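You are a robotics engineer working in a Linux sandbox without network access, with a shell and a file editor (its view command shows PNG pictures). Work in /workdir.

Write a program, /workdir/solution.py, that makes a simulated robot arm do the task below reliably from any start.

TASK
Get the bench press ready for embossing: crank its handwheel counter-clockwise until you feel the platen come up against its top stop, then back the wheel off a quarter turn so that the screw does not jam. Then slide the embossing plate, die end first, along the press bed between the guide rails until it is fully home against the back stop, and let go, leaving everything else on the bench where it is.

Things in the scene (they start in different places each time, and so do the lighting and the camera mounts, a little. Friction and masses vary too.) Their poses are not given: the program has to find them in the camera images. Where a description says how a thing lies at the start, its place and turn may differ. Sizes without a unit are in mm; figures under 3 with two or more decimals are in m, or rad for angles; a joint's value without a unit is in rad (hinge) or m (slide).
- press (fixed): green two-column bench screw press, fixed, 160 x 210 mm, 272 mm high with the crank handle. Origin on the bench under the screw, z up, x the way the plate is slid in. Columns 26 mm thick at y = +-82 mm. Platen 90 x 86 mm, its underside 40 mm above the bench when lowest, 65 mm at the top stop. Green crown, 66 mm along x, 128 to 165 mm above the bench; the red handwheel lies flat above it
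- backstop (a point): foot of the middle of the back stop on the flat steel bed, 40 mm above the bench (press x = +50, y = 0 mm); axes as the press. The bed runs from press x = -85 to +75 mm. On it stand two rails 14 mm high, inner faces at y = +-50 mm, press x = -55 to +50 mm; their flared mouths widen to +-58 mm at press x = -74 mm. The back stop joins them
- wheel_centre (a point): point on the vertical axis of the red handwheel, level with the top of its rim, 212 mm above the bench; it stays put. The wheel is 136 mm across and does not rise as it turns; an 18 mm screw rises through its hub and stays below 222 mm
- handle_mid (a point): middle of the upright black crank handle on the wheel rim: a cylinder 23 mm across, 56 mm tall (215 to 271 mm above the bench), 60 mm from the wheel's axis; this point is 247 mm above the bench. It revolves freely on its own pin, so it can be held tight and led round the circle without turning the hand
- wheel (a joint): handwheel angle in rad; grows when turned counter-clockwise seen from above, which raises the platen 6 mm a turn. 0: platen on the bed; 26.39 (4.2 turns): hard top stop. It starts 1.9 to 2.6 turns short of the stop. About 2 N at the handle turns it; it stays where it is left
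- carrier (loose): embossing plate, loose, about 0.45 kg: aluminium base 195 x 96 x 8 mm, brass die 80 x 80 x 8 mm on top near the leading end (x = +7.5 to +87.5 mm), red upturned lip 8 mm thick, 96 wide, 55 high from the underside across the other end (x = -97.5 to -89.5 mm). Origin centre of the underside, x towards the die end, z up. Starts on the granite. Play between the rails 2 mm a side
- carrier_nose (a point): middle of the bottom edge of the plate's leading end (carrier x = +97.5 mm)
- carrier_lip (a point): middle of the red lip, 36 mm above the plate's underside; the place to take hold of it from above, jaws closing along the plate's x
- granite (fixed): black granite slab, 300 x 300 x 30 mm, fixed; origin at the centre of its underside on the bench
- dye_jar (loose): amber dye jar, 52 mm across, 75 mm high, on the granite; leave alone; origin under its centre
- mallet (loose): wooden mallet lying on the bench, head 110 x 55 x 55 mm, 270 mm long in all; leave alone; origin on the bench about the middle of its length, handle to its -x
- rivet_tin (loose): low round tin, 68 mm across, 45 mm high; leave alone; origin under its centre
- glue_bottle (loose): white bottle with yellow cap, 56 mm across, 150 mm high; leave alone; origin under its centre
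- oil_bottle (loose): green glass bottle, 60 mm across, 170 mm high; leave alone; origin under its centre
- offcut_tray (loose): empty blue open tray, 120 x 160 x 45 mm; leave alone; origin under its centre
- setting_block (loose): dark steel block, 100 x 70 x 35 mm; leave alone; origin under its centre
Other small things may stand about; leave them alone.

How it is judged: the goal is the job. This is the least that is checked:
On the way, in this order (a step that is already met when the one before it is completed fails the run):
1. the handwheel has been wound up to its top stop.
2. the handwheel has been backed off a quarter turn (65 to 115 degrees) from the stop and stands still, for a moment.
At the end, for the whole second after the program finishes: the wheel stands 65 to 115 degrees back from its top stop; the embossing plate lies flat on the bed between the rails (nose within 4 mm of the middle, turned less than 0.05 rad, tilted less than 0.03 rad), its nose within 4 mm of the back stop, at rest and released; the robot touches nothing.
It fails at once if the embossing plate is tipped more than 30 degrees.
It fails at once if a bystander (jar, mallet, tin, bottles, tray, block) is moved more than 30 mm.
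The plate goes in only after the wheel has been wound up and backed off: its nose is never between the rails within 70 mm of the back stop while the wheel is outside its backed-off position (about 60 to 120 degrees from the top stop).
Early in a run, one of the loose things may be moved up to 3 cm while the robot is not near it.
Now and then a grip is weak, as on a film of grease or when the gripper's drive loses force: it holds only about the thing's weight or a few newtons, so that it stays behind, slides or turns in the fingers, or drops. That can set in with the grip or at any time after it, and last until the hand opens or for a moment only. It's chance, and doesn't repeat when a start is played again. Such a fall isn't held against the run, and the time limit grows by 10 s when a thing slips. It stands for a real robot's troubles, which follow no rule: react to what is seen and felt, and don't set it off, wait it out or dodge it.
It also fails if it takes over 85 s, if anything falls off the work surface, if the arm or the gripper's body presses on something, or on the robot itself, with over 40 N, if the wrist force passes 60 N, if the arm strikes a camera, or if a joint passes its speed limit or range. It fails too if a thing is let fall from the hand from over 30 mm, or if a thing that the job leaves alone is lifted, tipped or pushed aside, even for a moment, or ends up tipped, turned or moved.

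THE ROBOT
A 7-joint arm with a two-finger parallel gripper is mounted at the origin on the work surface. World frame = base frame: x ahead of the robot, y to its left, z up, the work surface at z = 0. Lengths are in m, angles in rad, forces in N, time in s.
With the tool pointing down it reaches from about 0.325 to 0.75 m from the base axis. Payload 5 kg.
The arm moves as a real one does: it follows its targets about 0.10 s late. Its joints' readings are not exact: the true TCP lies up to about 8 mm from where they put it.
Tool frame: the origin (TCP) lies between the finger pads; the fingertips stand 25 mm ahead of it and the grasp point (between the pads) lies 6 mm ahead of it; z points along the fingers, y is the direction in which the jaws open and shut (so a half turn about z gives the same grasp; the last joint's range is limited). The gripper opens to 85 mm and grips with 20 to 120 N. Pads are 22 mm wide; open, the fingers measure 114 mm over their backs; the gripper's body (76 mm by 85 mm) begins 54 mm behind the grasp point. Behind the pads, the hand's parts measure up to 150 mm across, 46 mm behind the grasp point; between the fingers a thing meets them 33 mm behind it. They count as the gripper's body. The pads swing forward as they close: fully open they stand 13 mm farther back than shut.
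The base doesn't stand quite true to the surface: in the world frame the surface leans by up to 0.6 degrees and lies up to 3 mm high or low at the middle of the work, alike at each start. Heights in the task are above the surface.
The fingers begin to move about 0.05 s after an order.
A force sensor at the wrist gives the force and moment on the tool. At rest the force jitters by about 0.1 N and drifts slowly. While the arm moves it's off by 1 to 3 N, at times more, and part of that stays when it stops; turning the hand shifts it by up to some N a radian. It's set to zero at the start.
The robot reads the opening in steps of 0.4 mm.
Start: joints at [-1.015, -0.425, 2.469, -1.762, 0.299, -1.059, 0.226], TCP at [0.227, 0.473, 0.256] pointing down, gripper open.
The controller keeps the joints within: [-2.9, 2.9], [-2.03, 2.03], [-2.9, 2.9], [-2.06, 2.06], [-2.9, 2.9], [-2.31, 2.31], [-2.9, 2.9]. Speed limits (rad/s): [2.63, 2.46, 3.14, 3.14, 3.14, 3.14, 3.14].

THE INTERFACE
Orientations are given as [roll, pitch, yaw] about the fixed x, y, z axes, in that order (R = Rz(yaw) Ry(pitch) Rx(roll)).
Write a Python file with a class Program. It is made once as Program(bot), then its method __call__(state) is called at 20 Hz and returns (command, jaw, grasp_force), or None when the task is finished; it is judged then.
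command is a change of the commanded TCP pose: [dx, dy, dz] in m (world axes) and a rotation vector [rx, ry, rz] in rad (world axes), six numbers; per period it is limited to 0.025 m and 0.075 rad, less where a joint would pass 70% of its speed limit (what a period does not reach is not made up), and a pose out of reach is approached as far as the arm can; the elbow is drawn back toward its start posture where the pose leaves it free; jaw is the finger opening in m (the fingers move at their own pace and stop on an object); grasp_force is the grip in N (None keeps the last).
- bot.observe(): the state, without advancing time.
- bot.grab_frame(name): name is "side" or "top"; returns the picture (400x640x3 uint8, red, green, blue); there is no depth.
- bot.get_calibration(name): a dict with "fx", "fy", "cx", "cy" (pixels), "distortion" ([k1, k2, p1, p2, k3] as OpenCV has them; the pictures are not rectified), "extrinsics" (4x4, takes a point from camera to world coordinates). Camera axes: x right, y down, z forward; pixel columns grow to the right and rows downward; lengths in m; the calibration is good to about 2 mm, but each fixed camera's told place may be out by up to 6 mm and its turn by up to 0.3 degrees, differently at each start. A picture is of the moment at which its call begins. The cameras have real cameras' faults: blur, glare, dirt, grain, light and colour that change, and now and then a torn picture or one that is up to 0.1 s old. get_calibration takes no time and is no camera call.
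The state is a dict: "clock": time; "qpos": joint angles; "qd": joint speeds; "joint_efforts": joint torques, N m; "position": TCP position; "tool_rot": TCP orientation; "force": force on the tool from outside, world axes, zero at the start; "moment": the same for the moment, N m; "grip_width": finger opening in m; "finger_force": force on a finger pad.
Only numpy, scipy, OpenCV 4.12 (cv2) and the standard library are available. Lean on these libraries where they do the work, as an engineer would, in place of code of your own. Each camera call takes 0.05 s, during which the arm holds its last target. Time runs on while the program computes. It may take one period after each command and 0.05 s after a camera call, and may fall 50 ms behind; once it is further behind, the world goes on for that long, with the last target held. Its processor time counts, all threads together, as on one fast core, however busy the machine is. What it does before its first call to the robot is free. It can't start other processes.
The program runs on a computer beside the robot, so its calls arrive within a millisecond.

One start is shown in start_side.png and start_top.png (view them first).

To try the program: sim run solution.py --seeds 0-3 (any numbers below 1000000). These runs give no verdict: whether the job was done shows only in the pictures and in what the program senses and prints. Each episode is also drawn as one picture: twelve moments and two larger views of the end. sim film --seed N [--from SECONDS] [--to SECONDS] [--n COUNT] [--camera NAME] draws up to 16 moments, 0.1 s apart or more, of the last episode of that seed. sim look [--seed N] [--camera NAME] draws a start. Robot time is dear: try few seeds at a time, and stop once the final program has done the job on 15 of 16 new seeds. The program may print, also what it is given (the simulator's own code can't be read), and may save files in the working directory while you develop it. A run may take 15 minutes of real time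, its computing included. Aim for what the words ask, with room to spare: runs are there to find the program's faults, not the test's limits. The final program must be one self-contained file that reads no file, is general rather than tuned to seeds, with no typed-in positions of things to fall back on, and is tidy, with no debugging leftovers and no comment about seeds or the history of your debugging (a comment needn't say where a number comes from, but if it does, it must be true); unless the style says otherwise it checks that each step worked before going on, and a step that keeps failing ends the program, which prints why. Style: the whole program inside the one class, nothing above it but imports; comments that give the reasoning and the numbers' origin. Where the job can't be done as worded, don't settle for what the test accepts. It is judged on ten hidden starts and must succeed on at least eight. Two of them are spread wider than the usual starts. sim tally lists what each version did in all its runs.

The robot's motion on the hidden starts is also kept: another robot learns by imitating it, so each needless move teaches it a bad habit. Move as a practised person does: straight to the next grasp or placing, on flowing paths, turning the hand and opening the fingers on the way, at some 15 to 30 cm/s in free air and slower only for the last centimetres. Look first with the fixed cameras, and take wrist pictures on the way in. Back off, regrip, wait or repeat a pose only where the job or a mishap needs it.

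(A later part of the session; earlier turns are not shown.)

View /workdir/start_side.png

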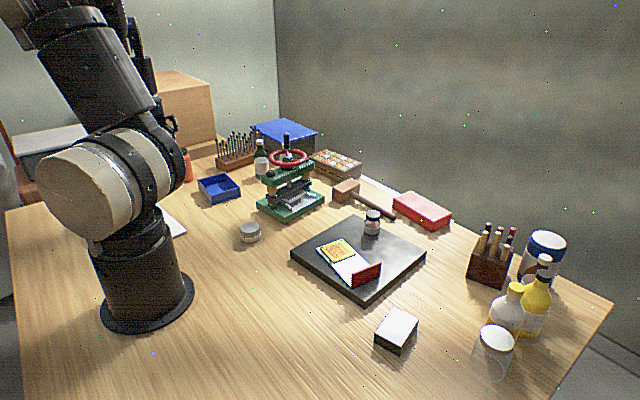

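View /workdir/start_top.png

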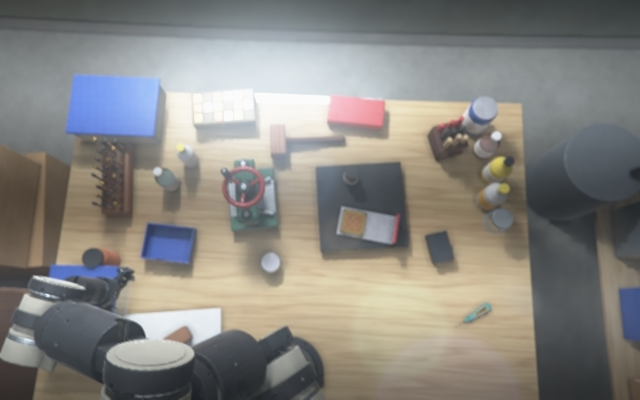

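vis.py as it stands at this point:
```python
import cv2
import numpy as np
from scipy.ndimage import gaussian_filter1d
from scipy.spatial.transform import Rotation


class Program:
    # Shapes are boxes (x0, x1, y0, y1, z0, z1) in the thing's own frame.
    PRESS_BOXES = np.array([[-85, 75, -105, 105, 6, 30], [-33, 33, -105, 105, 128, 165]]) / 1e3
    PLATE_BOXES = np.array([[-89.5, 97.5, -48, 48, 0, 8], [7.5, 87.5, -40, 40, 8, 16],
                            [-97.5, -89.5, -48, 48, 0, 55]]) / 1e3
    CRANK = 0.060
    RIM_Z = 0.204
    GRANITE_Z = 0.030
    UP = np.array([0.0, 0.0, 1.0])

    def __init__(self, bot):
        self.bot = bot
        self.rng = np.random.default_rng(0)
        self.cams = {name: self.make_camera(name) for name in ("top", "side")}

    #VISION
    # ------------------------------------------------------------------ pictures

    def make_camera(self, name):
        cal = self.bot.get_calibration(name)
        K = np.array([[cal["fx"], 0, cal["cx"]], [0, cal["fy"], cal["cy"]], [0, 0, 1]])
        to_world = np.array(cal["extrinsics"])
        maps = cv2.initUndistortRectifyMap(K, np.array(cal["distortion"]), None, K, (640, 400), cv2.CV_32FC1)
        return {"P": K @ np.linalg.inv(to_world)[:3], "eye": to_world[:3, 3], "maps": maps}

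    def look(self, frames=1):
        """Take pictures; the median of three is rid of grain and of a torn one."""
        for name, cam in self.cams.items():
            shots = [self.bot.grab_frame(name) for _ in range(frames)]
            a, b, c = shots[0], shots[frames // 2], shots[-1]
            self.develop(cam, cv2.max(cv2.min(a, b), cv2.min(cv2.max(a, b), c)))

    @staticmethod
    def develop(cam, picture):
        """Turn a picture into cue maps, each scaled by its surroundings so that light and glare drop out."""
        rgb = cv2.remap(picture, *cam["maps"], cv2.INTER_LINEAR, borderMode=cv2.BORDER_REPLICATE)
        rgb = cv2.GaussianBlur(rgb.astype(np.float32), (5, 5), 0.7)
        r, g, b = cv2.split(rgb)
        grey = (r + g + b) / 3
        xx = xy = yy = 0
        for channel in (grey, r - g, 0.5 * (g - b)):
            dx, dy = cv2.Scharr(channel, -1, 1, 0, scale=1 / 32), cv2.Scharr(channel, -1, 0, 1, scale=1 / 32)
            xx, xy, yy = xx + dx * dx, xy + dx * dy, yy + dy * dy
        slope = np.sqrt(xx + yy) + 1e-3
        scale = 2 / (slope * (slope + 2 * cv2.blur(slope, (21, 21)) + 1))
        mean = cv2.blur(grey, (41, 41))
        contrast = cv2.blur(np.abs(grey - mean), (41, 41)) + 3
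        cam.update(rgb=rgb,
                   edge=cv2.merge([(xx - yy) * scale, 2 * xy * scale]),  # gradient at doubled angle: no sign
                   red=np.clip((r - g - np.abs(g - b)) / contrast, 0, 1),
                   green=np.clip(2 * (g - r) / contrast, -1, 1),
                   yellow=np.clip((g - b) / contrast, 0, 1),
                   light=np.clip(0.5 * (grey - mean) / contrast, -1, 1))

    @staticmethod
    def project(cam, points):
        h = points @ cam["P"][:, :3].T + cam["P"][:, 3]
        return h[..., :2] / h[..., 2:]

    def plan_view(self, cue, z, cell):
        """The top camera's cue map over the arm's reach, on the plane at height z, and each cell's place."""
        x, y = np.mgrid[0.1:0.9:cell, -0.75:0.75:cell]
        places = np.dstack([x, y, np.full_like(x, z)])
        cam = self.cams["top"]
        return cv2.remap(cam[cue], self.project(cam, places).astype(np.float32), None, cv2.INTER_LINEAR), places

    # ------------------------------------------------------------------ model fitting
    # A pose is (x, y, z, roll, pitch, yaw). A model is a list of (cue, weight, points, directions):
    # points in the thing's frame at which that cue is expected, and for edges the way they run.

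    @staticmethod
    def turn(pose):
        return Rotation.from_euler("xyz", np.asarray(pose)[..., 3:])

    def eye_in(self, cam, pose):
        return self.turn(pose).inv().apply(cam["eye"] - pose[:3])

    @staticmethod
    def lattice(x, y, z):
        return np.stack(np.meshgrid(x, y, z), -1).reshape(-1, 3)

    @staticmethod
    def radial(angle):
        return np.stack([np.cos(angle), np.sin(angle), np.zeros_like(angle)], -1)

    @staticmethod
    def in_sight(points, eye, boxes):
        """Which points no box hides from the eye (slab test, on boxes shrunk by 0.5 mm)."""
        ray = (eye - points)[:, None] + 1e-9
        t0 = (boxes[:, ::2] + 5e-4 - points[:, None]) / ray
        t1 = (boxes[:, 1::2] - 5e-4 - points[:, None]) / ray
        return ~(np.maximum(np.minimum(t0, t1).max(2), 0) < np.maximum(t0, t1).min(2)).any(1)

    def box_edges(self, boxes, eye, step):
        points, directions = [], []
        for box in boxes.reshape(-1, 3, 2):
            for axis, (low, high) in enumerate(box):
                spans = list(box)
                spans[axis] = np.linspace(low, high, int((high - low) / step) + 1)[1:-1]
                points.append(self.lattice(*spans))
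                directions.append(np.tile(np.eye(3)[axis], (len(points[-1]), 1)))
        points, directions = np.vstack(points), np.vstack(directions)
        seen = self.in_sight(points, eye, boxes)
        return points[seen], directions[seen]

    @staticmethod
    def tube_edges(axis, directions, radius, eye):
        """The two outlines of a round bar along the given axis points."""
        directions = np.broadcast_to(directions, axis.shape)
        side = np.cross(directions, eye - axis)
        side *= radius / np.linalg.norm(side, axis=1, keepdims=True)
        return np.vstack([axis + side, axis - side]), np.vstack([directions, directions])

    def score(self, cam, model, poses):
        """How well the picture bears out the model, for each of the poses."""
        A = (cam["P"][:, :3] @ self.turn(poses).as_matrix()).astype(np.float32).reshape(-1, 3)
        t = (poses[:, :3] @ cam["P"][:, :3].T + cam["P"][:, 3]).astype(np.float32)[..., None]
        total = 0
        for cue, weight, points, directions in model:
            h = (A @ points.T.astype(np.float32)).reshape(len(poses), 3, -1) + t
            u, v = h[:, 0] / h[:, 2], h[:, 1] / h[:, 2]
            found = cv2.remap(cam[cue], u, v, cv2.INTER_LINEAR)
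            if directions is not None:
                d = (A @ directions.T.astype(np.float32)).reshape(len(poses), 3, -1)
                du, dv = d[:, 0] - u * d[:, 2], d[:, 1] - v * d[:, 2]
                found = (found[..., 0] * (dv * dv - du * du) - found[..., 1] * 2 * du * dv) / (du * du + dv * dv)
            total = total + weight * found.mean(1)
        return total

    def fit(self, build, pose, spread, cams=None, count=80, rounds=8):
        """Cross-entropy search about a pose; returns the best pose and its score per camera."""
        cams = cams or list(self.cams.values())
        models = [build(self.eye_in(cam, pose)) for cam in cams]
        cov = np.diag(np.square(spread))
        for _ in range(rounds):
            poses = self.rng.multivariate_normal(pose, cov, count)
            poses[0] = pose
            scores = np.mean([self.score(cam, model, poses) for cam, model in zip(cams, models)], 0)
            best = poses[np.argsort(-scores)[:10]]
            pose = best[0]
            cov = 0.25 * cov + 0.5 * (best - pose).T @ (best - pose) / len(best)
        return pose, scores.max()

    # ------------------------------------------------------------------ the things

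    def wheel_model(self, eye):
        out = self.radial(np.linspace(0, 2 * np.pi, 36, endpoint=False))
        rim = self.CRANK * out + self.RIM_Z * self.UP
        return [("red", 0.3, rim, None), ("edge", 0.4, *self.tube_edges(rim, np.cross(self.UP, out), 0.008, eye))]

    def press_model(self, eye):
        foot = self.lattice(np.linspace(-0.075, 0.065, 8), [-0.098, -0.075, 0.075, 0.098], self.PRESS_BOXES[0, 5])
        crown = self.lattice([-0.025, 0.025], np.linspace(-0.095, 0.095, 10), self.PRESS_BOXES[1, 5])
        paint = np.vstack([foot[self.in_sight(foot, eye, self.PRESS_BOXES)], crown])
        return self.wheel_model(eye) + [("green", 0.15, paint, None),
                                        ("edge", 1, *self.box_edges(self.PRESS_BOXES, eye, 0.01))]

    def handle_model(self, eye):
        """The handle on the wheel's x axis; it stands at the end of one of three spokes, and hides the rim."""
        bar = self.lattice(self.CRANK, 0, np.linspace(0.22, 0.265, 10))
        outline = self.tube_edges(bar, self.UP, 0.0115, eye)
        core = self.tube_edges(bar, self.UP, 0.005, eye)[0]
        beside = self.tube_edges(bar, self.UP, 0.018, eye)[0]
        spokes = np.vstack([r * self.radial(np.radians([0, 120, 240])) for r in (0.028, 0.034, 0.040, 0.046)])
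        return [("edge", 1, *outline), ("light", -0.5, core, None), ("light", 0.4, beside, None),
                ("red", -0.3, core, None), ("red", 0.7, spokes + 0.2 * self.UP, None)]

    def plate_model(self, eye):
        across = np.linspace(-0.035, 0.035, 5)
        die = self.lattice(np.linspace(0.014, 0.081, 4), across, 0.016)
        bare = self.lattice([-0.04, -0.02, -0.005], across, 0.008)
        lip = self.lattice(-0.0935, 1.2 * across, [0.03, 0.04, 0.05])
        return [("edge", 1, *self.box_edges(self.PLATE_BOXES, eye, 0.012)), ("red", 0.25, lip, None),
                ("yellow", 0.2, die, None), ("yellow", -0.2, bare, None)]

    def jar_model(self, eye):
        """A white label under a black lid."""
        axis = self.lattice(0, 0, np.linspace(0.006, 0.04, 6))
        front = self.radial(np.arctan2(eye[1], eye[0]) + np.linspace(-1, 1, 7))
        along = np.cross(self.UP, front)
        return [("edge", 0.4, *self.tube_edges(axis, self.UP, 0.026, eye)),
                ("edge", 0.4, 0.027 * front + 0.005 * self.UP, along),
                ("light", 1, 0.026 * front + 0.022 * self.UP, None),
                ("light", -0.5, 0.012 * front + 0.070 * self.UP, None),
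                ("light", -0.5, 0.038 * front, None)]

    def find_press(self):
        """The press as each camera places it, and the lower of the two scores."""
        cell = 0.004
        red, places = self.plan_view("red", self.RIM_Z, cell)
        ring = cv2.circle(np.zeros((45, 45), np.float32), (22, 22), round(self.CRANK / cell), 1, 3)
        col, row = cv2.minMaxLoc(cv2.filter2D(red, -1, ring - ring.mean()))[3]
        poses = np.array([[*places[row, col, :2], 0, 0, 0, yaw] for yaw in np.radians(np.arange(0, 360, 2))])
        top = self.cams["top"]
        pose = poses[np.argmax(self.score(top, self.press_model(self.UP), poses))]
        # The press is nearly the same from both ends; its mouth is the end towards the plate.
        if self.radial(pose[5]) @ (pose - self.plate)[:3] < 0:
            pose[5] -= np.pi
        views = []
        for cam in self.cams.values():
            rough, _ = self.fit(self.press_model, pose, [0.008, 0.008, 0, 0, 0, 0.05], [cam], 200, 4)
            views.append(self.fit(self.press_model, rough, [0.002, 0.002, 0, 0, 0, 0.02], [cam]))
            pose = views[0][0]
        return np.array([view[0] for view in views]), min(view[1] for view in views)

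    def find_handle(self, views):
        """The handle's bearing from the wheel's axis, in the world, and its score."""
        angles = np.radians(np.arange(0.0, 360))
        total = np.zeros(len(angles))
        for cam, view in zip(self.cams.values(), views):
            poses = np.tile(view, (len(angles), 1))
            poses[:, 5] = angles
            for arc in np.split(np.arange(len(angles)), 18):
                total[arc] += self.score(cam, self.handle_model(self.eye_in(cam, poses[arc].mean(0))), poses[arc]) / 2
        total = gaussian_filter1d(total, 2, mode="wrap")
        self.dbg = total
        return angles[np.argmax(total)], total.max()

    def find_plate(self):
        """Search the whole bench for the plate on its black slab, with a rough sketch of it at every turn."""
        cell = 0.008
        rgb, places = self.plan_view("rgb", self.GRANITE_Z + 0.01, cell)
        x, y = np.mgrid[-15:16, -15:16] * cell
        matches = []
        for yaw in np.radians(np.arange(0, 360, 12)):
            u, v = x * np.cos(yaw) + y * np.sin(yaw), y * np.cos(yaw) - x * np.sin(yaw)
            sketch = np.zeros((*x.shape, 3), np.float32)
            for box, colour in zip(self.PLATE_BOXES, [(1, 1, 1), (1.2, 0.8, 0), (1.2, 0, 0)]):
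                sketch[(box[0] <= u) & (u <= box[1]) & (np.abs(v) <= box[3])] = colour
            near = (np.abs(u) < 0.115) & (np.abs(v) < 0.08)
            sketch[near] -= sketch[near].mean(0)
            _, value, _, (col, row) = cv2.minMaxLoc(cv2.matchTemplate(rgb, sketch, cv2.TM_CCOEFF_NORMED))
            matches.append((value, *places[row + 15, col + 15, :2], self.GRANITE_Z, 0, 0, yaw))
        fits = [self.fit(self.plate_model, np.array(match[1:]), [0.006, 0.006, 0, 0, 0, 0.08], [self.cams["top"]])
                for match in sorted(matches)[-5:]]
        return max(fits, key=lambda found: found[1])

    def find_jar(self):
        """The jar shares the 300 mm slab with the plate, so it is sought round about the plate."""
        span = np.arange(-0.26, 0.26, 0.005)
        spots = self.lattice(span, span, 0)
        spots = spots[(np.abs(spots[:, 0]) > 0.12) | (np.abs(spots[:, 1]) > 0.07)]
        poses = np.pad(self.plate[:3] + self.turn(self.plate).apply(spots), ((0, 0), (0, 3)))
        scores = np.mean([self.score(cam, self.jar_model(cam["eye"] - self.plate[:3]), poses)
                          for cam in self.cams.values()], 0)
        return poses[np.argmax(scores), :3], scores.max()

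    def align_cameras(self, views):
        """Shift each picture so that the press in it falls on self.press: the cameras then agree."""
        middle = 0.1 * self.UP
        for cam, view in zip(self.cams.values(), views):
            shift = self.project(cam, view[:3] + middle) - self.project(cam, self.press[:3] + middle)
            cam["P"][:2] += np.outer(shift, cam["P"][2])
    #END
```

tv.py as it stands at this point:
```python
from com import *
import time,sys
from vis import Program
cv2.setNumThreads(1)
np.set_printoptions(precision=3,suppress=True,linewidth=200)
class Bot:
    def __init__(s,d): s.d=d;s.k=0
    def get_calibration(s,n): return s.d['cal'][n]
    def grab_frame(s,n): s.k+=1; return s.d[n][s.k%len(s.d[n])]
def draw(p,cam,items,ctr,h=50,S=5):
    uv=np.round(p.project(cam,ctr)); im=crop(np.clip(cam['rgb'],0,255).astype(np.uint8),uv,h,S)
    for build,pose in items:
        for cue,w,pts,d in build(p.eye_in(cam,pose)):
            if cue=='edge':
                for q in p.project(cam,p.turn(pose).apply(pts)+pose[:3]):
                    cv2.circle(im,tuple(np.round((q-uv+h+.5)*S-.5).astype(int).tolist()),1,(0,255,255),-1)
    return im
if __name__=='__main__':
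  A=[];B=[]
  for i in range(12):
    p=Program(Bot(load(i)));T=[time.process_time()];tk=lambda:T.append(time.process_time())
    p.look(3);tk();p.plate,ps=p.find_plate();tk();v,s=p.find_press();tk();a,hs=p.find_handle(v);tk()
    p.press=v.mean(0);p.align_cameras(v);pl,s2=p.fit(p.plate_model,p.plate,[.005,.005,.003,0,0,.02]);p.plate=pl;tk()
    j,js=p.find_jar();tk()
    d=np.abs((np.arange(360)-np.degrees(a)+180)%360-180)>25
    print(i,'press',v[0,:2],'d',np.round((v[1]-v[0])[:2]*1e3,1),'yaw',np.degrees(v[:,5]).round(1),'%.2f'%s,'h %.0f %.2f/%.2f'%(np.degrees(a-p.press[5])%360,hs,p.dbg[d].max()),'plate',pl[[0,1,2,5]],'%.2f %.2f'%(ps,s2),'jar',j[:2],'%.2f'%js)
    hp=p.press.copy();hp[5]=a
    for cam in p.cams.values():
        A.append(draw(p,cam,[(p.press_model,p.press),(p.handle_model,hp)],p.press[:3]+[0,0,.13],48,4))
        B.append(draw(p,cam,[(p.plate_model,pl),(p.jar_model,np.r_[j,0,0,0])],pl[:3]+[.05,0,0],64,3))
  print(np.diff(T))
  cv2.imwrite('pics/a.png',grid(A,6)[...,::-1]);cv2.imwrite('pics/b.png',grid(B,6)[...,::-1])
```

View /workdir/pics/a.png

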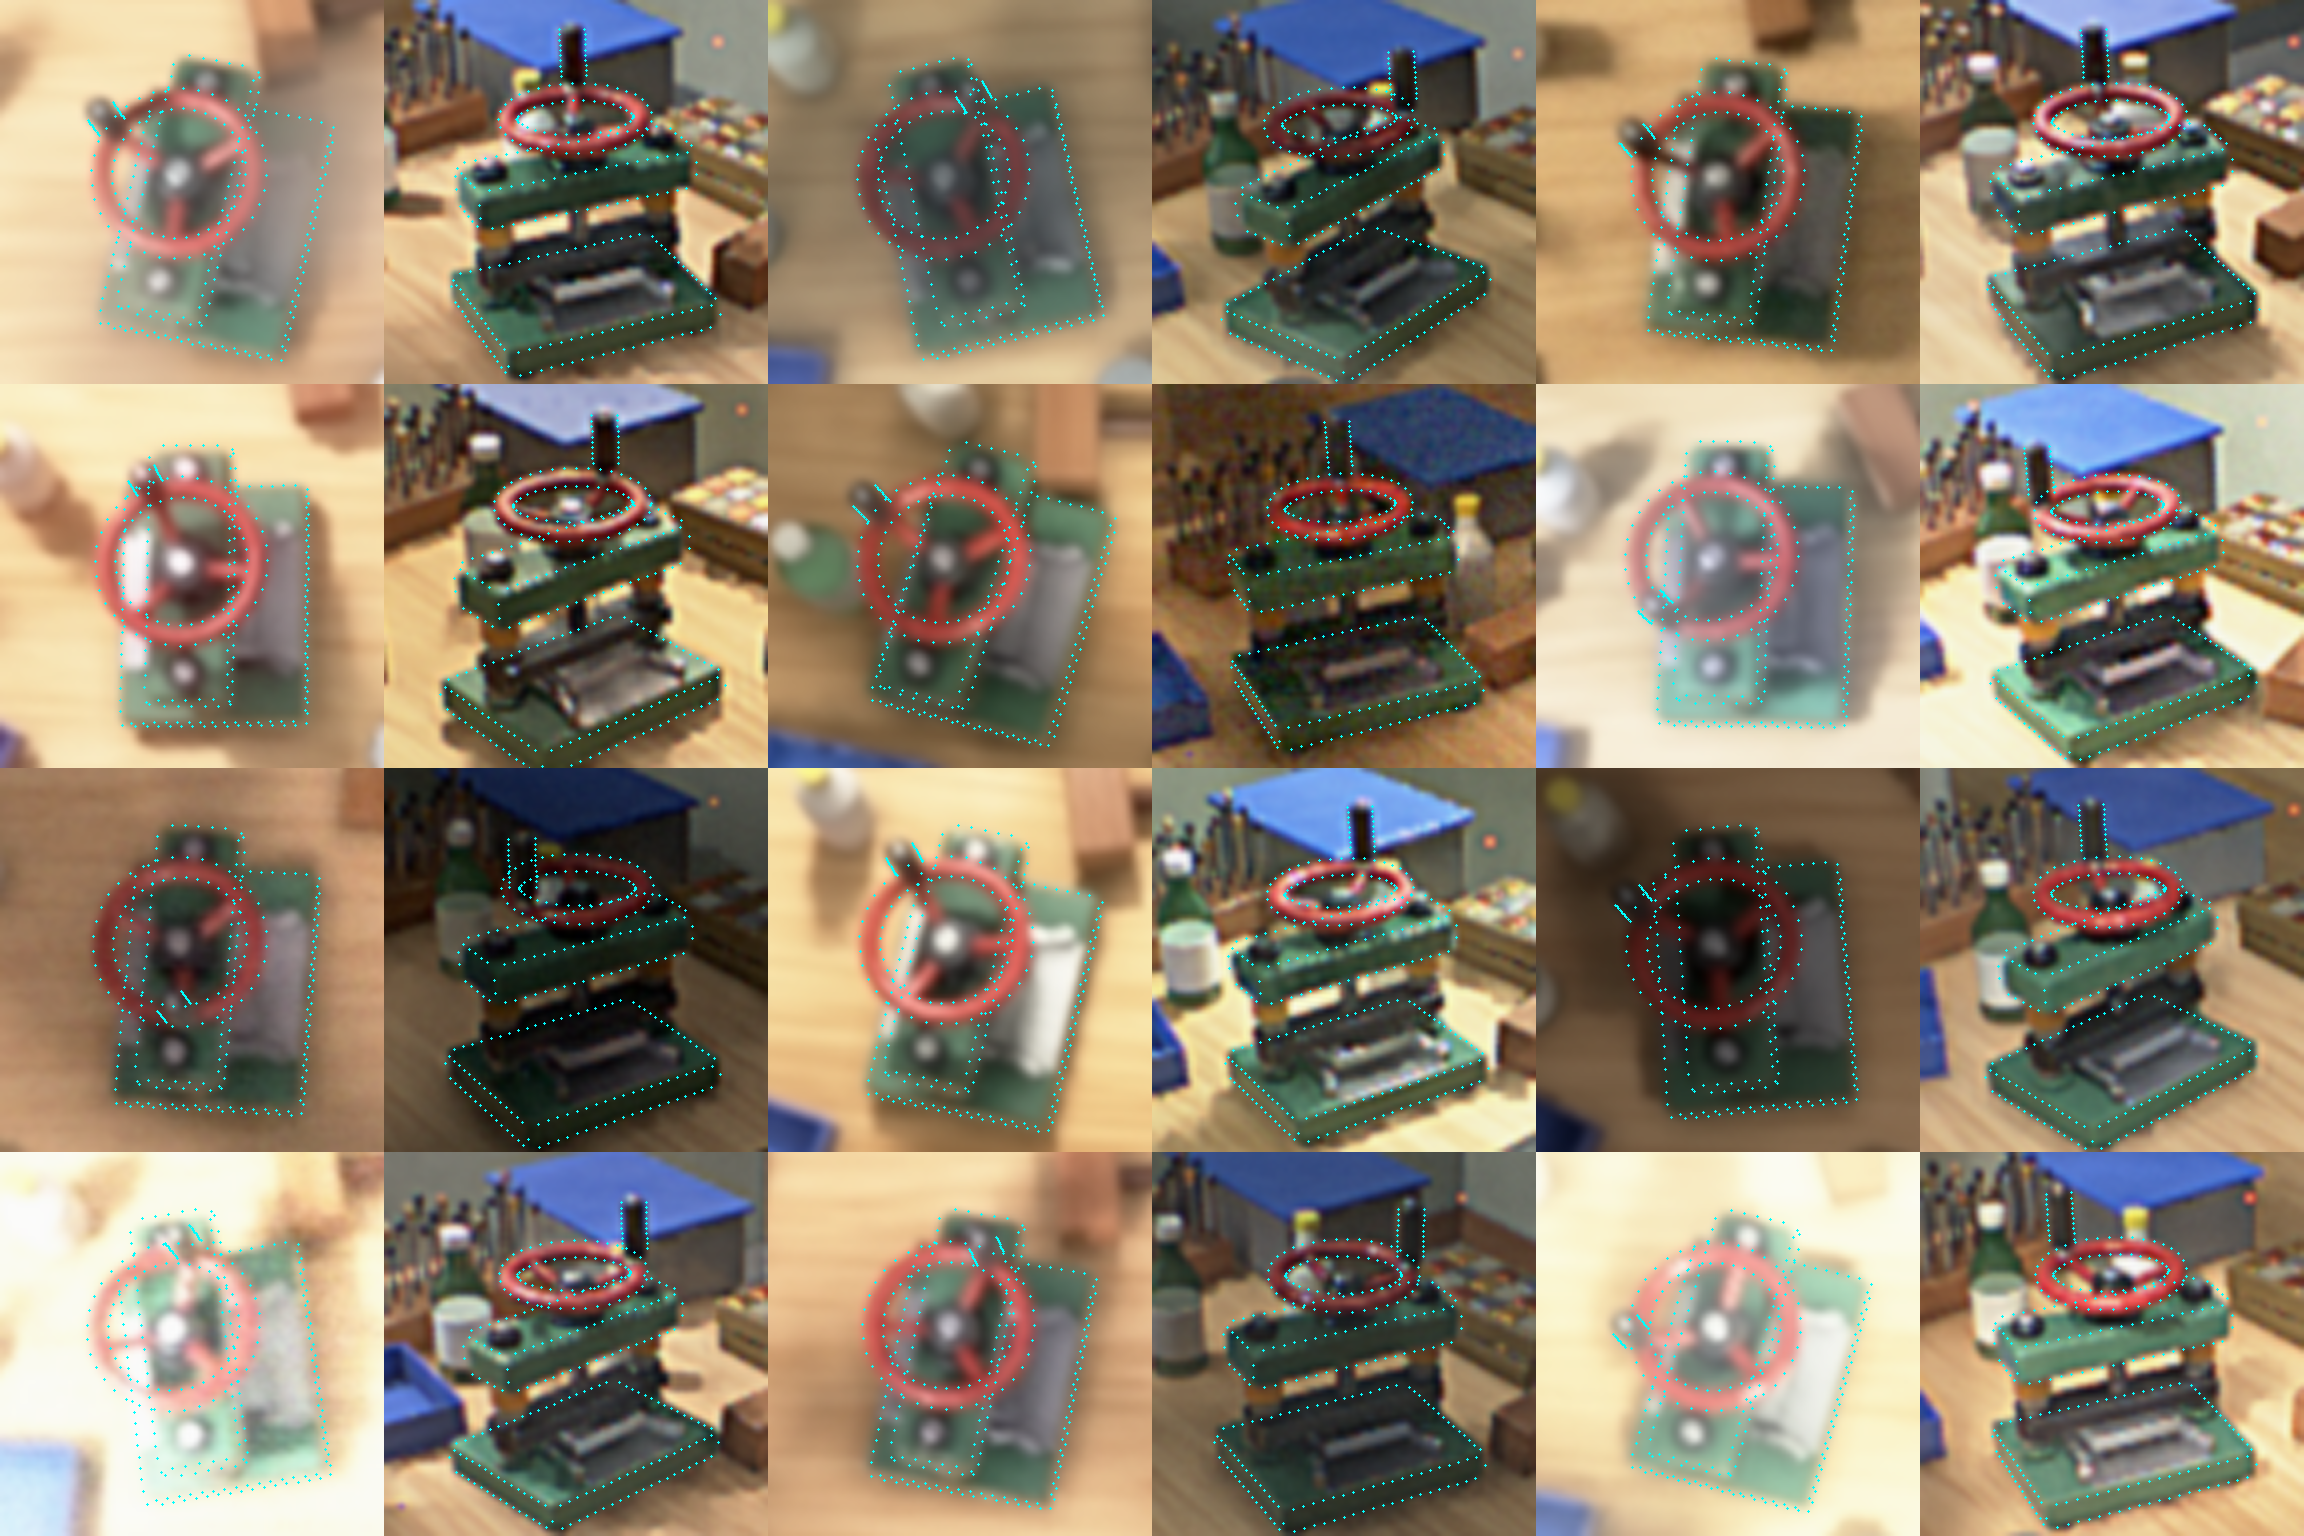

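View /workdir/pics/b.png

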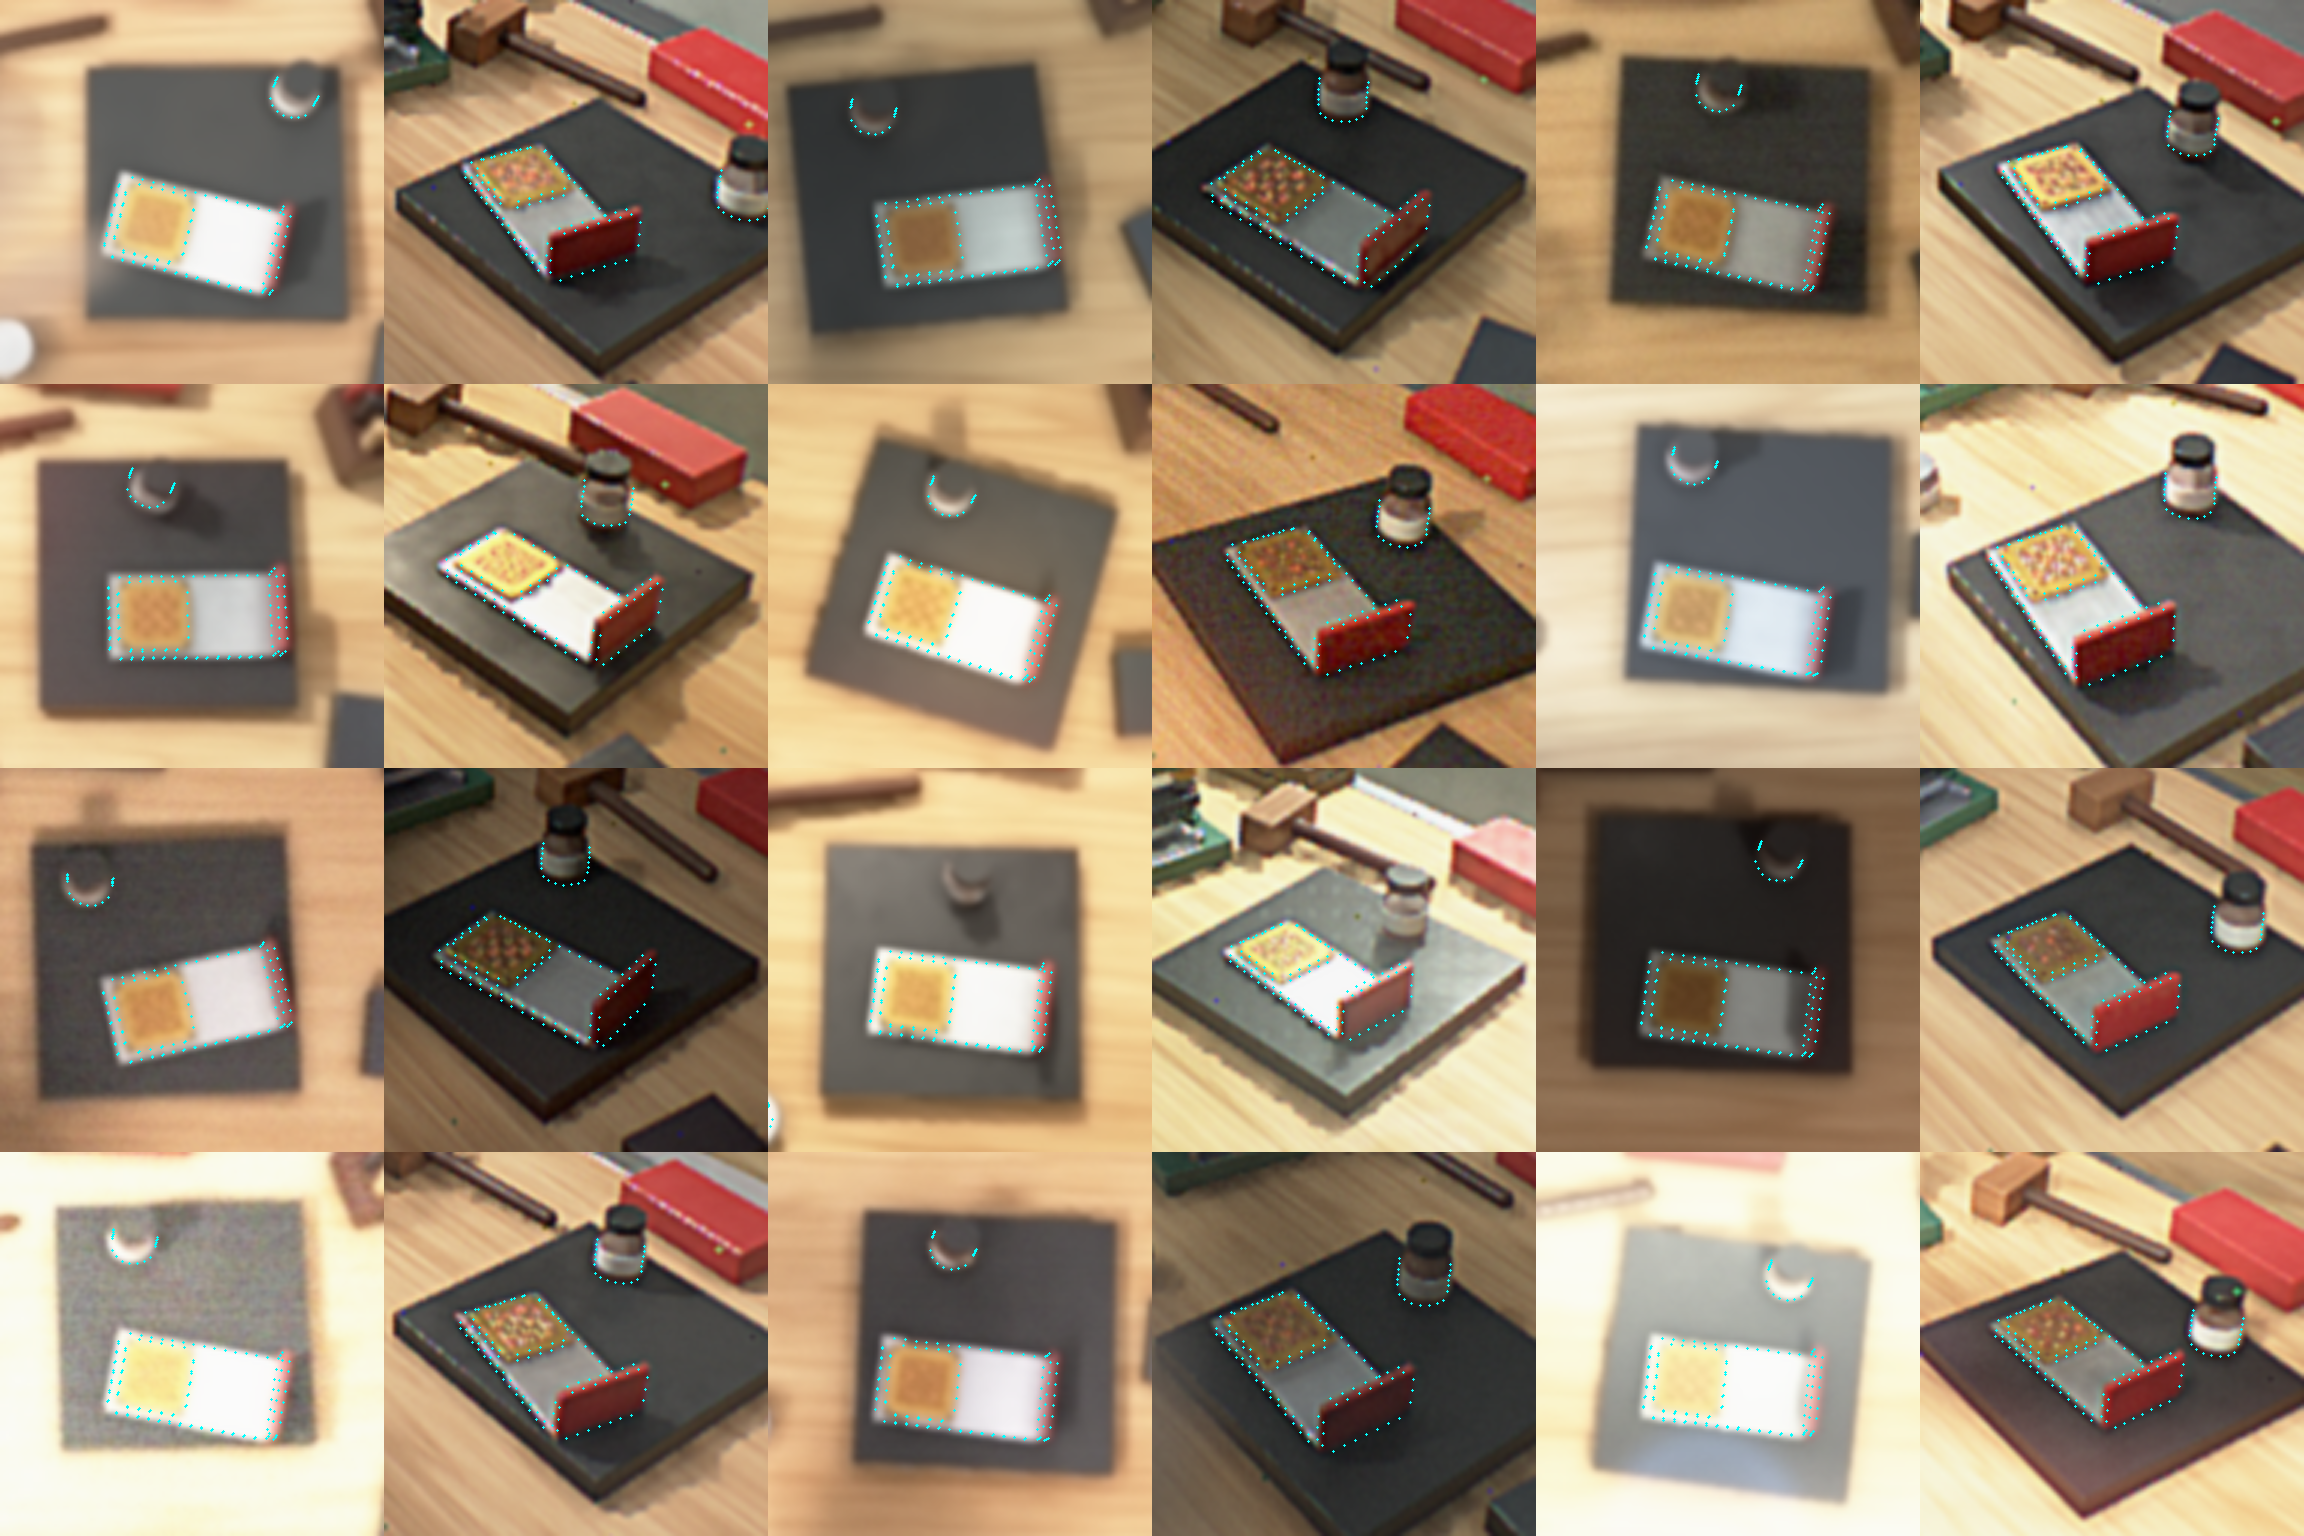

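```bash
cd /workdir; export OMP_NUM_THREADS=1; cat > dims.py <<'E'
from tv import *
PS=[]
for i in range(12):
    p=Program(Bot(load(i)));p.look(3);p.plate,_=p.find_plate();p.v,_=p.find_press();PS.append(p)
def ev():
    return np.mean([p.score(c,p.press_model(p.eye_in(c,v)),v[None])[0] for p in PS for c,v in zip(p.cams.values(),p.v)])
B=Program.PRESS_BOXES
for it in range(3):
  for nm,idx,sg in(('bz0',[(0,4)],[1]),('bz1',[(0,5)],[1]),('cy',[(1,2),(1,3)],[-1,1])):
    b0=B.copy();r=[]
    for d in range(-5,6):
        B[:]=b0
        for k,s in zip(idx,sg):B[k]+=s*d*1e-3
        r.append(ev())
    B[:]=b0
    for k,s in zip(idx,sg):B[k]+=s*(np.argmax(r)-5)*1e-3
    print(nm,np.array(r))
  for p in PS:p.v,_=p.find_press()
  print(B*1e3,np.array([np.degrees(p.v[1,5]-p.v[0,5]) for p in PS]))
# per-cue handle scores at best and rival
for p in PS:
    a,s=p.find_handle(p.v);t=p.dbg.copy();t[np.abs((np.arange(360)-np.degrees(a)+180)%360-180)<25]=-9;r=np.radians(t.argmax())
    for ang in(a,r):
        o=[]
        for c,v in zip(p.cams.values(),p.v):
            q=v.copy();q[5]=ang;o+=[p.score(c,[m],q[None])[0] for m in p.handle_model(p.eye_in(c,q))]
        print('%4.0f'%np.degrees(ang),np.round(o,2))
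    print()
E
python3 dims.py
```

```text
bz0 [1.049 1.052 1.054 1.055 1.055 1.054 1.052 1.048 1.043 1.037 1.031]
bz1 [1.003 1.015 1.027 1.038 1.048 1.055 1.06  1.062 1.062 1.06  1.055]
cy [1.073 1.07  1.071 1.07  1.068 1.062 1.058 1.052 1.047 1.042 1.034]
[[ -85.   75. -105.  105.    5.   33.]
 [ -33.   33. -100.  100.  128.  165.]] [-0.666  0.432 -0.462  0.207  0.816 -0.165  1.372  0.649  0.143  0.123  0.634  0.381]
bz0 [1.064 1.069 1.073 1.076 1.079 1.081 1.081 1.08  1.078 1.074 1.07 ]
bz1 [1.04  1.052 1.063 1.072 1.078 1.081 1.081 1.079 1.075 1.069 1.062]
cy [1.055 1.06  1.067 1.073 1.078 1.081 1.077 1.076 1.074 1.071 1.064]
[[ -85.   75. -105.  105.    6.   34.]
 [ -33.   33. -100.  100.  128.  165.]] [-0.523  0.45  -0.357  0.285  0.972 -0.394  1.664  0.617  0.221  0.276  0.654  0.437]
bz0 [1.068 1.072 1.076 1.079 1.081 1.082 1.082 1.08  1.078 1.074 1.069]
bz1 [1.047 1.059 1.069 1.076 1.081 1.082 1.081 1.078 1.073 1.066 1.059]
cy [1.056 1.061 1.068 1.075 1.08  1.082 1.078 1.077 1.075 1.072 1.065]
[[ -85.   75. -105.  105.    6.   34.]
 [ -33.   33. -100.  100.  128.  165.]] [-0.362  0.743 -0.383  0.399  1.046 -0.338  1.47   0.777  0.216  0.346  0.607  0.511]
  56 [ 0.64  0.48  0.09 -0.08  0.7   0.68  0.45  0.05 -0.08  0.56]
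 301 [ 0.47 -0.1  -0.12 -0.28  0.7  -0.05  0.13 -0.19 -0.1   0.59]

 329 [ 0.32  0.25 -0.02 -0.05  0.7   0.45  0.46  0.   -0.02  0.4 ]
 151 [ 0.74  0.25  0.09 -0.29  0.04  0.12 -0.03 -0.1  -0.05  0.25]

  67 [ 0.81  0.46  0.05 -0.05  0.59  0.54  0.4  -0.06 -0.04  0.43]
 310 [ 0.39  0.07 -0.07 -0.22  0.58 -0.06  0.06 -0.1  -0.08  0.44]

  25 [ 0.22  0.38 -0.07 -0.28  0.7   0.43  0.36 -0.02 -0.05  0.36]
 136 [ 0.66  0.08  0.3  -0.3   0.66 -0.28  0.17 -0.07 -0.03  0.39]

  60 [ 0.6   0.45  0.14 -0.16  0.7   0.25  0.39 -0.13 -0.08  0.69]
 309 [ 0.68 -0.05 -0.15 -0.27  0.69 -0.17  0.06 -0.08 -0.1   0.62]

 140 [ 0.75  0.24  0.2  -0.03  0.61  0.51  0.45  0.02 -0.05  0.63]
 165 [ 0.14  0.3  -0.14 -0.22  0.08  0.36  0.46 -0.03 -0.08  0.35]

 184 [ 0.23 -0.05 -0.22 -0.13  0.68  0.38  0.3  -0.06 -0.04  0.47]
 317 [ 0.29  0.22 -0.13 -0.18  0.65 -0.12  0.17 -0.17 -0.04  0.45]

  33 [ 0.86  0.39  0.19 -0.06  0.7   0.8   0.44  0.2  -0.02  0.56]
 141 [ 0.67  0.01  0.29 -0.3   0.51 -0.09  0.27 -0.15 -0.01  0.53]

  69 [ 0.6   0.23  0.03 -0.11  0.7   0.71  0.48  0.04 -0.03  0.54]
 304 [ 0.49  0.15 -0.27 -0.27  0.7  -0.3  -0.03  0.06 -0.1   0.57]

 345 [ 0.32  0.4  -0.1  -0.01  0.55  0.83  0.45  0.21 -0.02  0.69]
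 320 [-0.06  0.09  0.09 -0.18  0.11  0.65  0.44  0.15 -0.03  0.4 ]

 327 [ 0.32  0.32 -0.1  -0.12  0.7   0.39  0.4  -0.11 -0.03  0.59]
 195 [ 0.06  0.19  0.09 -0.28  0.65  0.18 -0.17 -0.01 -0.11  0.32]

 105 [ 0.77  0.45 -0.1  -0.08  0.7   0.51  0.45 -0.15 -0.04  0.67]
 351 [-0.05  0.43 -0.04 -0.16  0.69 -0.25  0.25 -0.16 -0.01  0.65]
```

```bash
cd /workdir; export OMP_NUM_THREADS=1; python3 - <<'E'
s=open('vis.py').read()
s=s.replace("[[-85, 75, -105, 105, 6, 30], [-33, 33, -105, 105, 128, 165]]","[[-85, 75, -105, 105, 6, 34], [-33, 33, -100, 100, 128, 165]]")
s=s.replace('''        return [("edge", 1, *outline), ("light", -0.5, core, None), ("light", 0.4, beside, None),
''','''        broadside = np.linalg.norm(eye[:2]) / np.linalg.norm(eye)  # seen end-on, its outline says little
        return [("edge", 2 * broadside, *outline), ("light", -0.6, core, None), ("light", 0.3, beside, None),
''')
a=s.index("    def find_jar");b=s.index("    def align_cameras")
s=s[:a]+'''    def find_granite(self):
        """The slab is sought under the plate."""
        top = self.cams["top"]
        span = np.arange(-0.12, 0.121, 0.012)
        tries = self.lattice(span, span, np.radians(np.arange(0, 90, 6)))
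        poses = self.plate + np.insert(tries, [2, 2, 2], 0, axis=1)
        pose = poses[np.argmax(self.score(top, self.granite_model(self.UP), poses))]
        return self.fit(self.granite_model, pose, [0.006, 0.006, 0, 0, 0, 0.05], [top])[0]

    def find_jar(self):
        """The jar stands somewhere on the slab beside the plate."""
        span = np.arange(-0.145, 0.146, 0.005)
        spots = self.granite[:3] + self.turn(self.granite).apply(self.lattice(span, span, 0))
        spots = spots[self.gap_to_plate(spots, self.plate[:3], self.plate[5]) > 0.02]
        poses = np.pad(spots, ((0, 0), (0, 3)))
        scores = sum(self.score(cam, self.jar_model(cam["eye"] - self.granite[:3]), poses)
                     for cam in self.cams.values())
        return spots[np.argmax(scores)]

    def gap_to_plate(self, point, middle, yaw):
        """Distance in plan from a point to the outline of a plate with that middle and yaw."""
        offset = point - middle
        along = np.abs((offset * self.radial(yaw)).sum(-1)) - 0.0975
        across = np.abs((offset * self.radial(yaw + np.pi / 2)).sum(-1)) - 0.048
        return np.hypot(np.maximum(along, 0), np.maximum(across, 0))

    def merge_views(self, views):
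        """Least-squares meeting of the two rays to the wheel, each good to some 4 mm, at a height good to 2."""
        wheel = self.RIM_Z * self.UP
        A = 4 * np.outer(self.UP, self.UP)
        b = A @ wheel
        for cam, view in zip(self.cams.values(), views):
            ray = view[:3] + wheel - cam["eye"]
            across = np.eye(3) - np.outer(ray, ray) / (ray @ ray)
            A, b = A + across, b + across @ cam["eye"]
        return np.r_[np.linalg.solve(A, b) - wheel, 0, 0, views[:, 5].mean()]

'''+s[b:]
s=s.replace('''    def jar_model''','''    def granite_model(self, eye):
        """A dark square on the lighter bench; its outline is the same from any eye above."""
        out = np.repeat(self.radial(np.arange(4) * np.pi / 2), 8, axis=0)
        along = np.cross(self.UP, out)
        rim = 0.15 * out + np.tile(np.linspace(-0.135, 0.135, 8), 4)[:, None] * along
        return [("edge", 1, rim, along), ("light", -1, rim - 0.012 * out, None), ("light", 1, rim + 0.012 * out, None)]

    def jar_model''')
open('vis.py','w').write(s)
s=open('tv.py').read()
s=s.replace("p.press=v.mean(0)","p.press=p.merge_views(v)").replace("j,js=p.find_jar();tk()","p.granite=p.find_granite();tk();j=p.find_jar();js=p.press[2]*1e3;tk()")
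open('tv.py','w').write(s)
E
python3 tv.py
cat > ctl0.py <<'E'
    def __call__(self, state):
        self.state = state
        self.pos, self.force, self.moment = (np.array(state[k]) for k in ("position", "force", "moment"))
        if not hasattr(self,'job'):
            self.aim=self.pos.copy(); self.aim_rot=Rotation.from_euler("xyz",state["tool_rot"]); self.jaw=.07; self.squeeze=60; self.job=self.run(); self.tag='start'
        return next(self.job,None)
    def step(self,p=None,rot=None):
        p=self.aim if p is None else p; rot=self.aim_rot if rot is None else rot
        c=np.r_[p-self.aim,(rot*self.aim_rot.inv()).as_rotvec()]
        self.aim,self.aim_rot=np.array(p),rot
        return c,self.jaw,self.squeeze
    def hold(self,t):
        for _ in range(round(t/.05)): yield self.step()
    def move(self,pts,rot,T):
        from scipy.interpolate import BPoly
        B=BPoly(np.array([self.aim,*pts])[:,None],[0,1]); r0=self.aim_rot; rv=(rot*r0.inv()).as_rotvec(); f0=self.force
        for u in np.linspace(0,1,int(T/.05)+1)[1:]:
            s=u*u*(3-2*u)
            yield self.step(B(s),Rotation.from_rotvec(rv*min(1,s/.8))*r0)
            if np.linalg.norm(self.force-f0)>20: print('bump',self.tag); return
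    def run(self):
        U=self.UP
        self.look(3); self.plate,_=self.find_plate(); v,_=self.find_press(); a,_=self.find_handle(v); self.press=self.merge_views(v); self.align_cameras(v)
        yaw=self.press[5]; hand=lambda y:Rotation.from_euler('xyz',[np.pi,0,y-np.pi/2])
        c=self.press[:3]+.256*U; g=c+.06*self.radial(a); c0=c.copy()
        self.tag='app'; yield from self.move([self.aim+.08*U,g+.12*U,g+.08*U,g],hand(yaw-.31),2.8)
        yield from self.hold(.3); f0=self.force; self.tag='close'; self.jaw=0
        for k in range(20): yield self.step(self.aim+np.clip((self.force-f0)*4e-5,-.001,.001))
        c=self.aim-.06*self.radial(a); togo=(yaw+np.radians(72)-a-1.75*2*np.pi)%(2*np.pi)+1.75*2*np.pi; stop=a+togo; w=0; self.tag='crank'
        while a<stop+.6:
            w=min(w+.15,1.8,np.sqrt(.2**2+2*2*max(stop-.12-a,0))); a+=w*.05
            r=self.pos-c; r[2]=0; r/=np.linalg.norm(r); f=self.force-f0
            c=c+3e-5*((f@r)*r+f[2]*U)
            yield self.step(c+.06*self.radial(a))
            if (self.force-f0)@np.cross(U,r)<-12: break
        ar=np.arctan2(*(self.pos-c)[1::-1]); print('centre shift',(c-c0)*1e3,'stop',np.degrees(a-stop),np.degrees(ar-yaw)%360,'c',c)
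        self.tag='stop'; yield from self.hold(.3); self.tag='back'
        for u in np.linspace(0,1,28):
            r=self.pos-c; r[2]=0; r/=np.linalg.norm(r); f=self.force-f0
            c=c+3e-5*((f@r)*r+f[2]*U)
            yield self.step(c+.06*self.radial(ar-np.pi/2*u*u*(3-2*u)))
        yield from self.hold(.2); self.jaw=.05; self.tag='open'; yield self.step(); self.look(3)
        self.plate,s=self.find_plate(); self.plate,s2=self.fit(self.plate_model,self.plate,[.004,.004,.003,0,0,.02]); print(self.plate,s,s2)
        off=(c-c0)*[1,1,0]; g=self.plate[:3]+off-.0935*self.radial(self.plate[5]); g[2]=.074
        self.tag='toplate'; yield from self.move([self.aim+.1*U,self.aim+.12*U,g+.33*U,g+.12*U,g],hand(self.plate[5]),3.8)
        yield from self.hold(.3); f0=self.force; self.tag='close2'; self.jaw=0; self.squeeze=100
        for k in range(16): yield self.step(self.aim+np.clip((self.force-f0)*4e-5,-.001,.001))
        self.look(1)
        ex=self.radial(yaw); ey=np.cross(U,ex); e=self.press[:3]+off+(-.072-.191)*ex; e[2]=self.aim[2]+.032
        self.tag='lift'; yield from self.move([self.aim+.035*U],self.aim_rot,1.2)
        self.tag='carry'; yield from self.move([self.aim+.1*ex,e],hand(yaw),2)
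        yield from self.hold(.2); self.look(1); f0=self.force; m0=self.moment; self.tag='down'
        for k in range(60):
            yield self.step(self.aim-.0007*U)
            if abs((self.moment-m0)@ey)>.2: break
        yield from self.hold(.3); self.tag='slide'
        for k in range(110):
            f=self.force-f0
            yield self.step(self.aim+(.002 if k<52 else .0005)*ex+np.clip((self.moment-m0)[2]/.19*1e-4,-.001,.001)*ey)
            if f@ex<-10: break
        print('end',(self.pos-self.press[:3]-off)@np.array([ex,ey,U]).T)
        self.tag='home'; yield from self.hold(.3); yield self.step(self.aim-.001*ex); self.jaw=.04; yield from self.hold(.6)
        self.tag='up'; yield from self.move([self.aim+.06*U],self.aim_rot,.8); self.look(3)
E
cat > wrap.py <<'E'


import pickle as _pk
_Base=Program
class _Bot:
    def __init__(s,b): s.b=b; s.frames=[]
    def __getattr__(s,n): return getattr(s.b,n)
    def grab_frame(s,n):
        t=s.b.observe()['clock']; f=s.b.grab_frame(n); s.frames.append((t,n,f)); return f
class Program(_Base):
    def __init__(s,bot): s._log=[]; super().__init__(_Bot(bot))
    def _tag(s):
        if hasattr(s,'tag'): return s.tag
        g=s.job;n=[]
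        while g is not None and hasattr(g,'gi_code'): n.append(g.gi_code.co_name); g=g.gi_yieldfrom
        return '/'.join(n[2:])
    def __call__(s,st):
        try: r=super().__call__(st)
        except Exception:
            import traceback; print(traceback.format_exc()); r=None
        s._log.append(dict(st,aim=s.aim.copy(),tag=s._tag(),aimrot=s.aim_rot.as_euler('xyz')))
        if r is None or st['clock']>83:
            cal={n:s.bot.get_calibration(n) for n in('side','top')}
            k='%.4f_%.4f'%tuple(cal['top']['extrinsics'][:2,3]); print('KEY',k)
            _pk.dump(dict(log=s._log,frames=s.bot.frames,cal=cal,press=getattr(s,'press',None),P={n:c['P'] for n,c in s.cams.items()}),open('data/r_%s.pkl'%k,'wb'))
        return r
E
cat > go.sh <<'E'
#!/bin/bash
# usage: go.sh seeds files...
S=$1; shift; cat "$@" wrap.py > run.py; sim run run.py --seeds $S > out.txt; grep -v KEY out.txt; cat out.txt >> allruns.txt
awk '/^seed/{s=$2;gsub(":","",s)} /KEY/{system("mv data/r_"$NF".pkl data/r"s".pkl")}' out.txt
E
chmod +x go.sh; ./go.sh 0 vis.py ctl0.py; python3 -c "import matplotlib"
```

```text
0 press [0.579 0.153] d [-8.3 -4.9] yaw [77.3 77.4] 0.99 h 339 1.81/0.44 plate [ 0.543 -0.237  0.025  1.306] 1.46 1.37 jar [ 0.708 -0.356] -0.46
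1 press [0.559 0.217] d [  2.6 -17.6] yaw [100.9 101.8] 0.98 h 227 1.38/0.41 plate [ 0.499 -0.293  0.021  1.655] 1.38 1.22 jar [ 0.649 -0.195] -0.93
2 press [0.556 0.155] d [-0.4 10.1] yaw [80.  79.2] 1.06 h 347 1.52/0.40 plate [ 0.549 -0.259  0.029  1.28 ] 1.36 1.37 jar [ 0.723 -0.258] 0.58
3 press [0.537 0.144] d [-3.4  1.3] yaw [92.1 92.4] 0.92 h 291 1.12/0.52 plate [ 0.567 -0.313  0.031  1.604] 1.45 1.39 jar [ 0.722 -0.264] -0.01
4 press [0.524 0.278] d [0.3 6.9] yaw [78.3 79.4] 1.07 h 340 1.41/0.54 plate [ 0.509 -0.291  0.028  1.328] 1.48 1.28 jar [ 0.657 -0.274] 0.39
5 press [0.585 0.194] d [ 4.1 11.5] yaw [84.6 84.4] 1.08 h 58 1.72/0.55 plate [ 0.396 -0.265  0.026  1.308] 1.37 1.32 jar [ 0.587 -0.235] 0.74
6 press [0.565 0.153] d [ 8.7 15.3] yaw [87.1 88.5] 1.02 h 96 0.91/0.51 plate [ 0.463 -0.252  0.028  1.8  ] 1.41 1.32 jar [ 0.606 -0.131] 1.07
7 press [0.573 0.199] d [-2.5 12.3] yaw [83.2 84. ] 1.04 h 309 2.03/0.69 plate [ 0.538 -0.179  0.028  1.528] 1.44 1.37 jar [ 0.681 -0.183] 0.64
8 press [0.554 0.206] d [-4.6 -5.9] yaw [97.1 97.2] 1.15 h 332 1.63/0.42 plate [ 0.5   -0.214  0.027  1.453] 1.36 1.34 jar [ 0.675 -0.273] -0.44
9 press [0.566 0.243] d [-14.9   5.7] yaw [97.  97.3] 1.00 h 246 1.92/1.09 plate [ 0.551 -0.272  0.025  1.346] 1.36 1.30 jar [ 0.732 -0.207] 0.03
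10 press [0.596 0.147] d [ 1.4 12.6] yaw [81.2 81.7] 1.13 h 246 1.34/0.50 plate [ 0.411 -0.259  0.028  1.468] 1.41 1.35 jar [ 0.575 -0.249] 0.76
11 press [0.53  0.169] d [13.7 11.1] yaw [78.  78.4] 1.15 h 27 1.64/0.65 plate [ 0.565 -0.234  0.03   1.49 ] 1.45 1.34 jar [ 0.702 -0.299] 0.96
[0.029 0.155 0.035 0.013 0.008 0.023 0.01 ]
seed 0: stopped at 13.73 s: the force at the wrist passed 60 N (13.73 s, 0.13 s of it while the program computed)
  peaks (forces smoothed over 0.04 s; joint_speed as a share of its limit): {'wrist_N': 61.87, 'joint_speed': 0.48}
  printed:
    centre shift [-1.43746832 -3.32336698 -0.75859836] stop 1.2123423082979585 68.91560592248206 c [0.57489518 0.14965713 0.25478193]
seed 0 drawn, picture: /workdir/pics/film_13_0.png
1 run
Traceback (most recent call last):
  File "<string>", line 1, in <module>
    import matplotlib
ModuleNotFoundError: No module named 'matplotlib'
```

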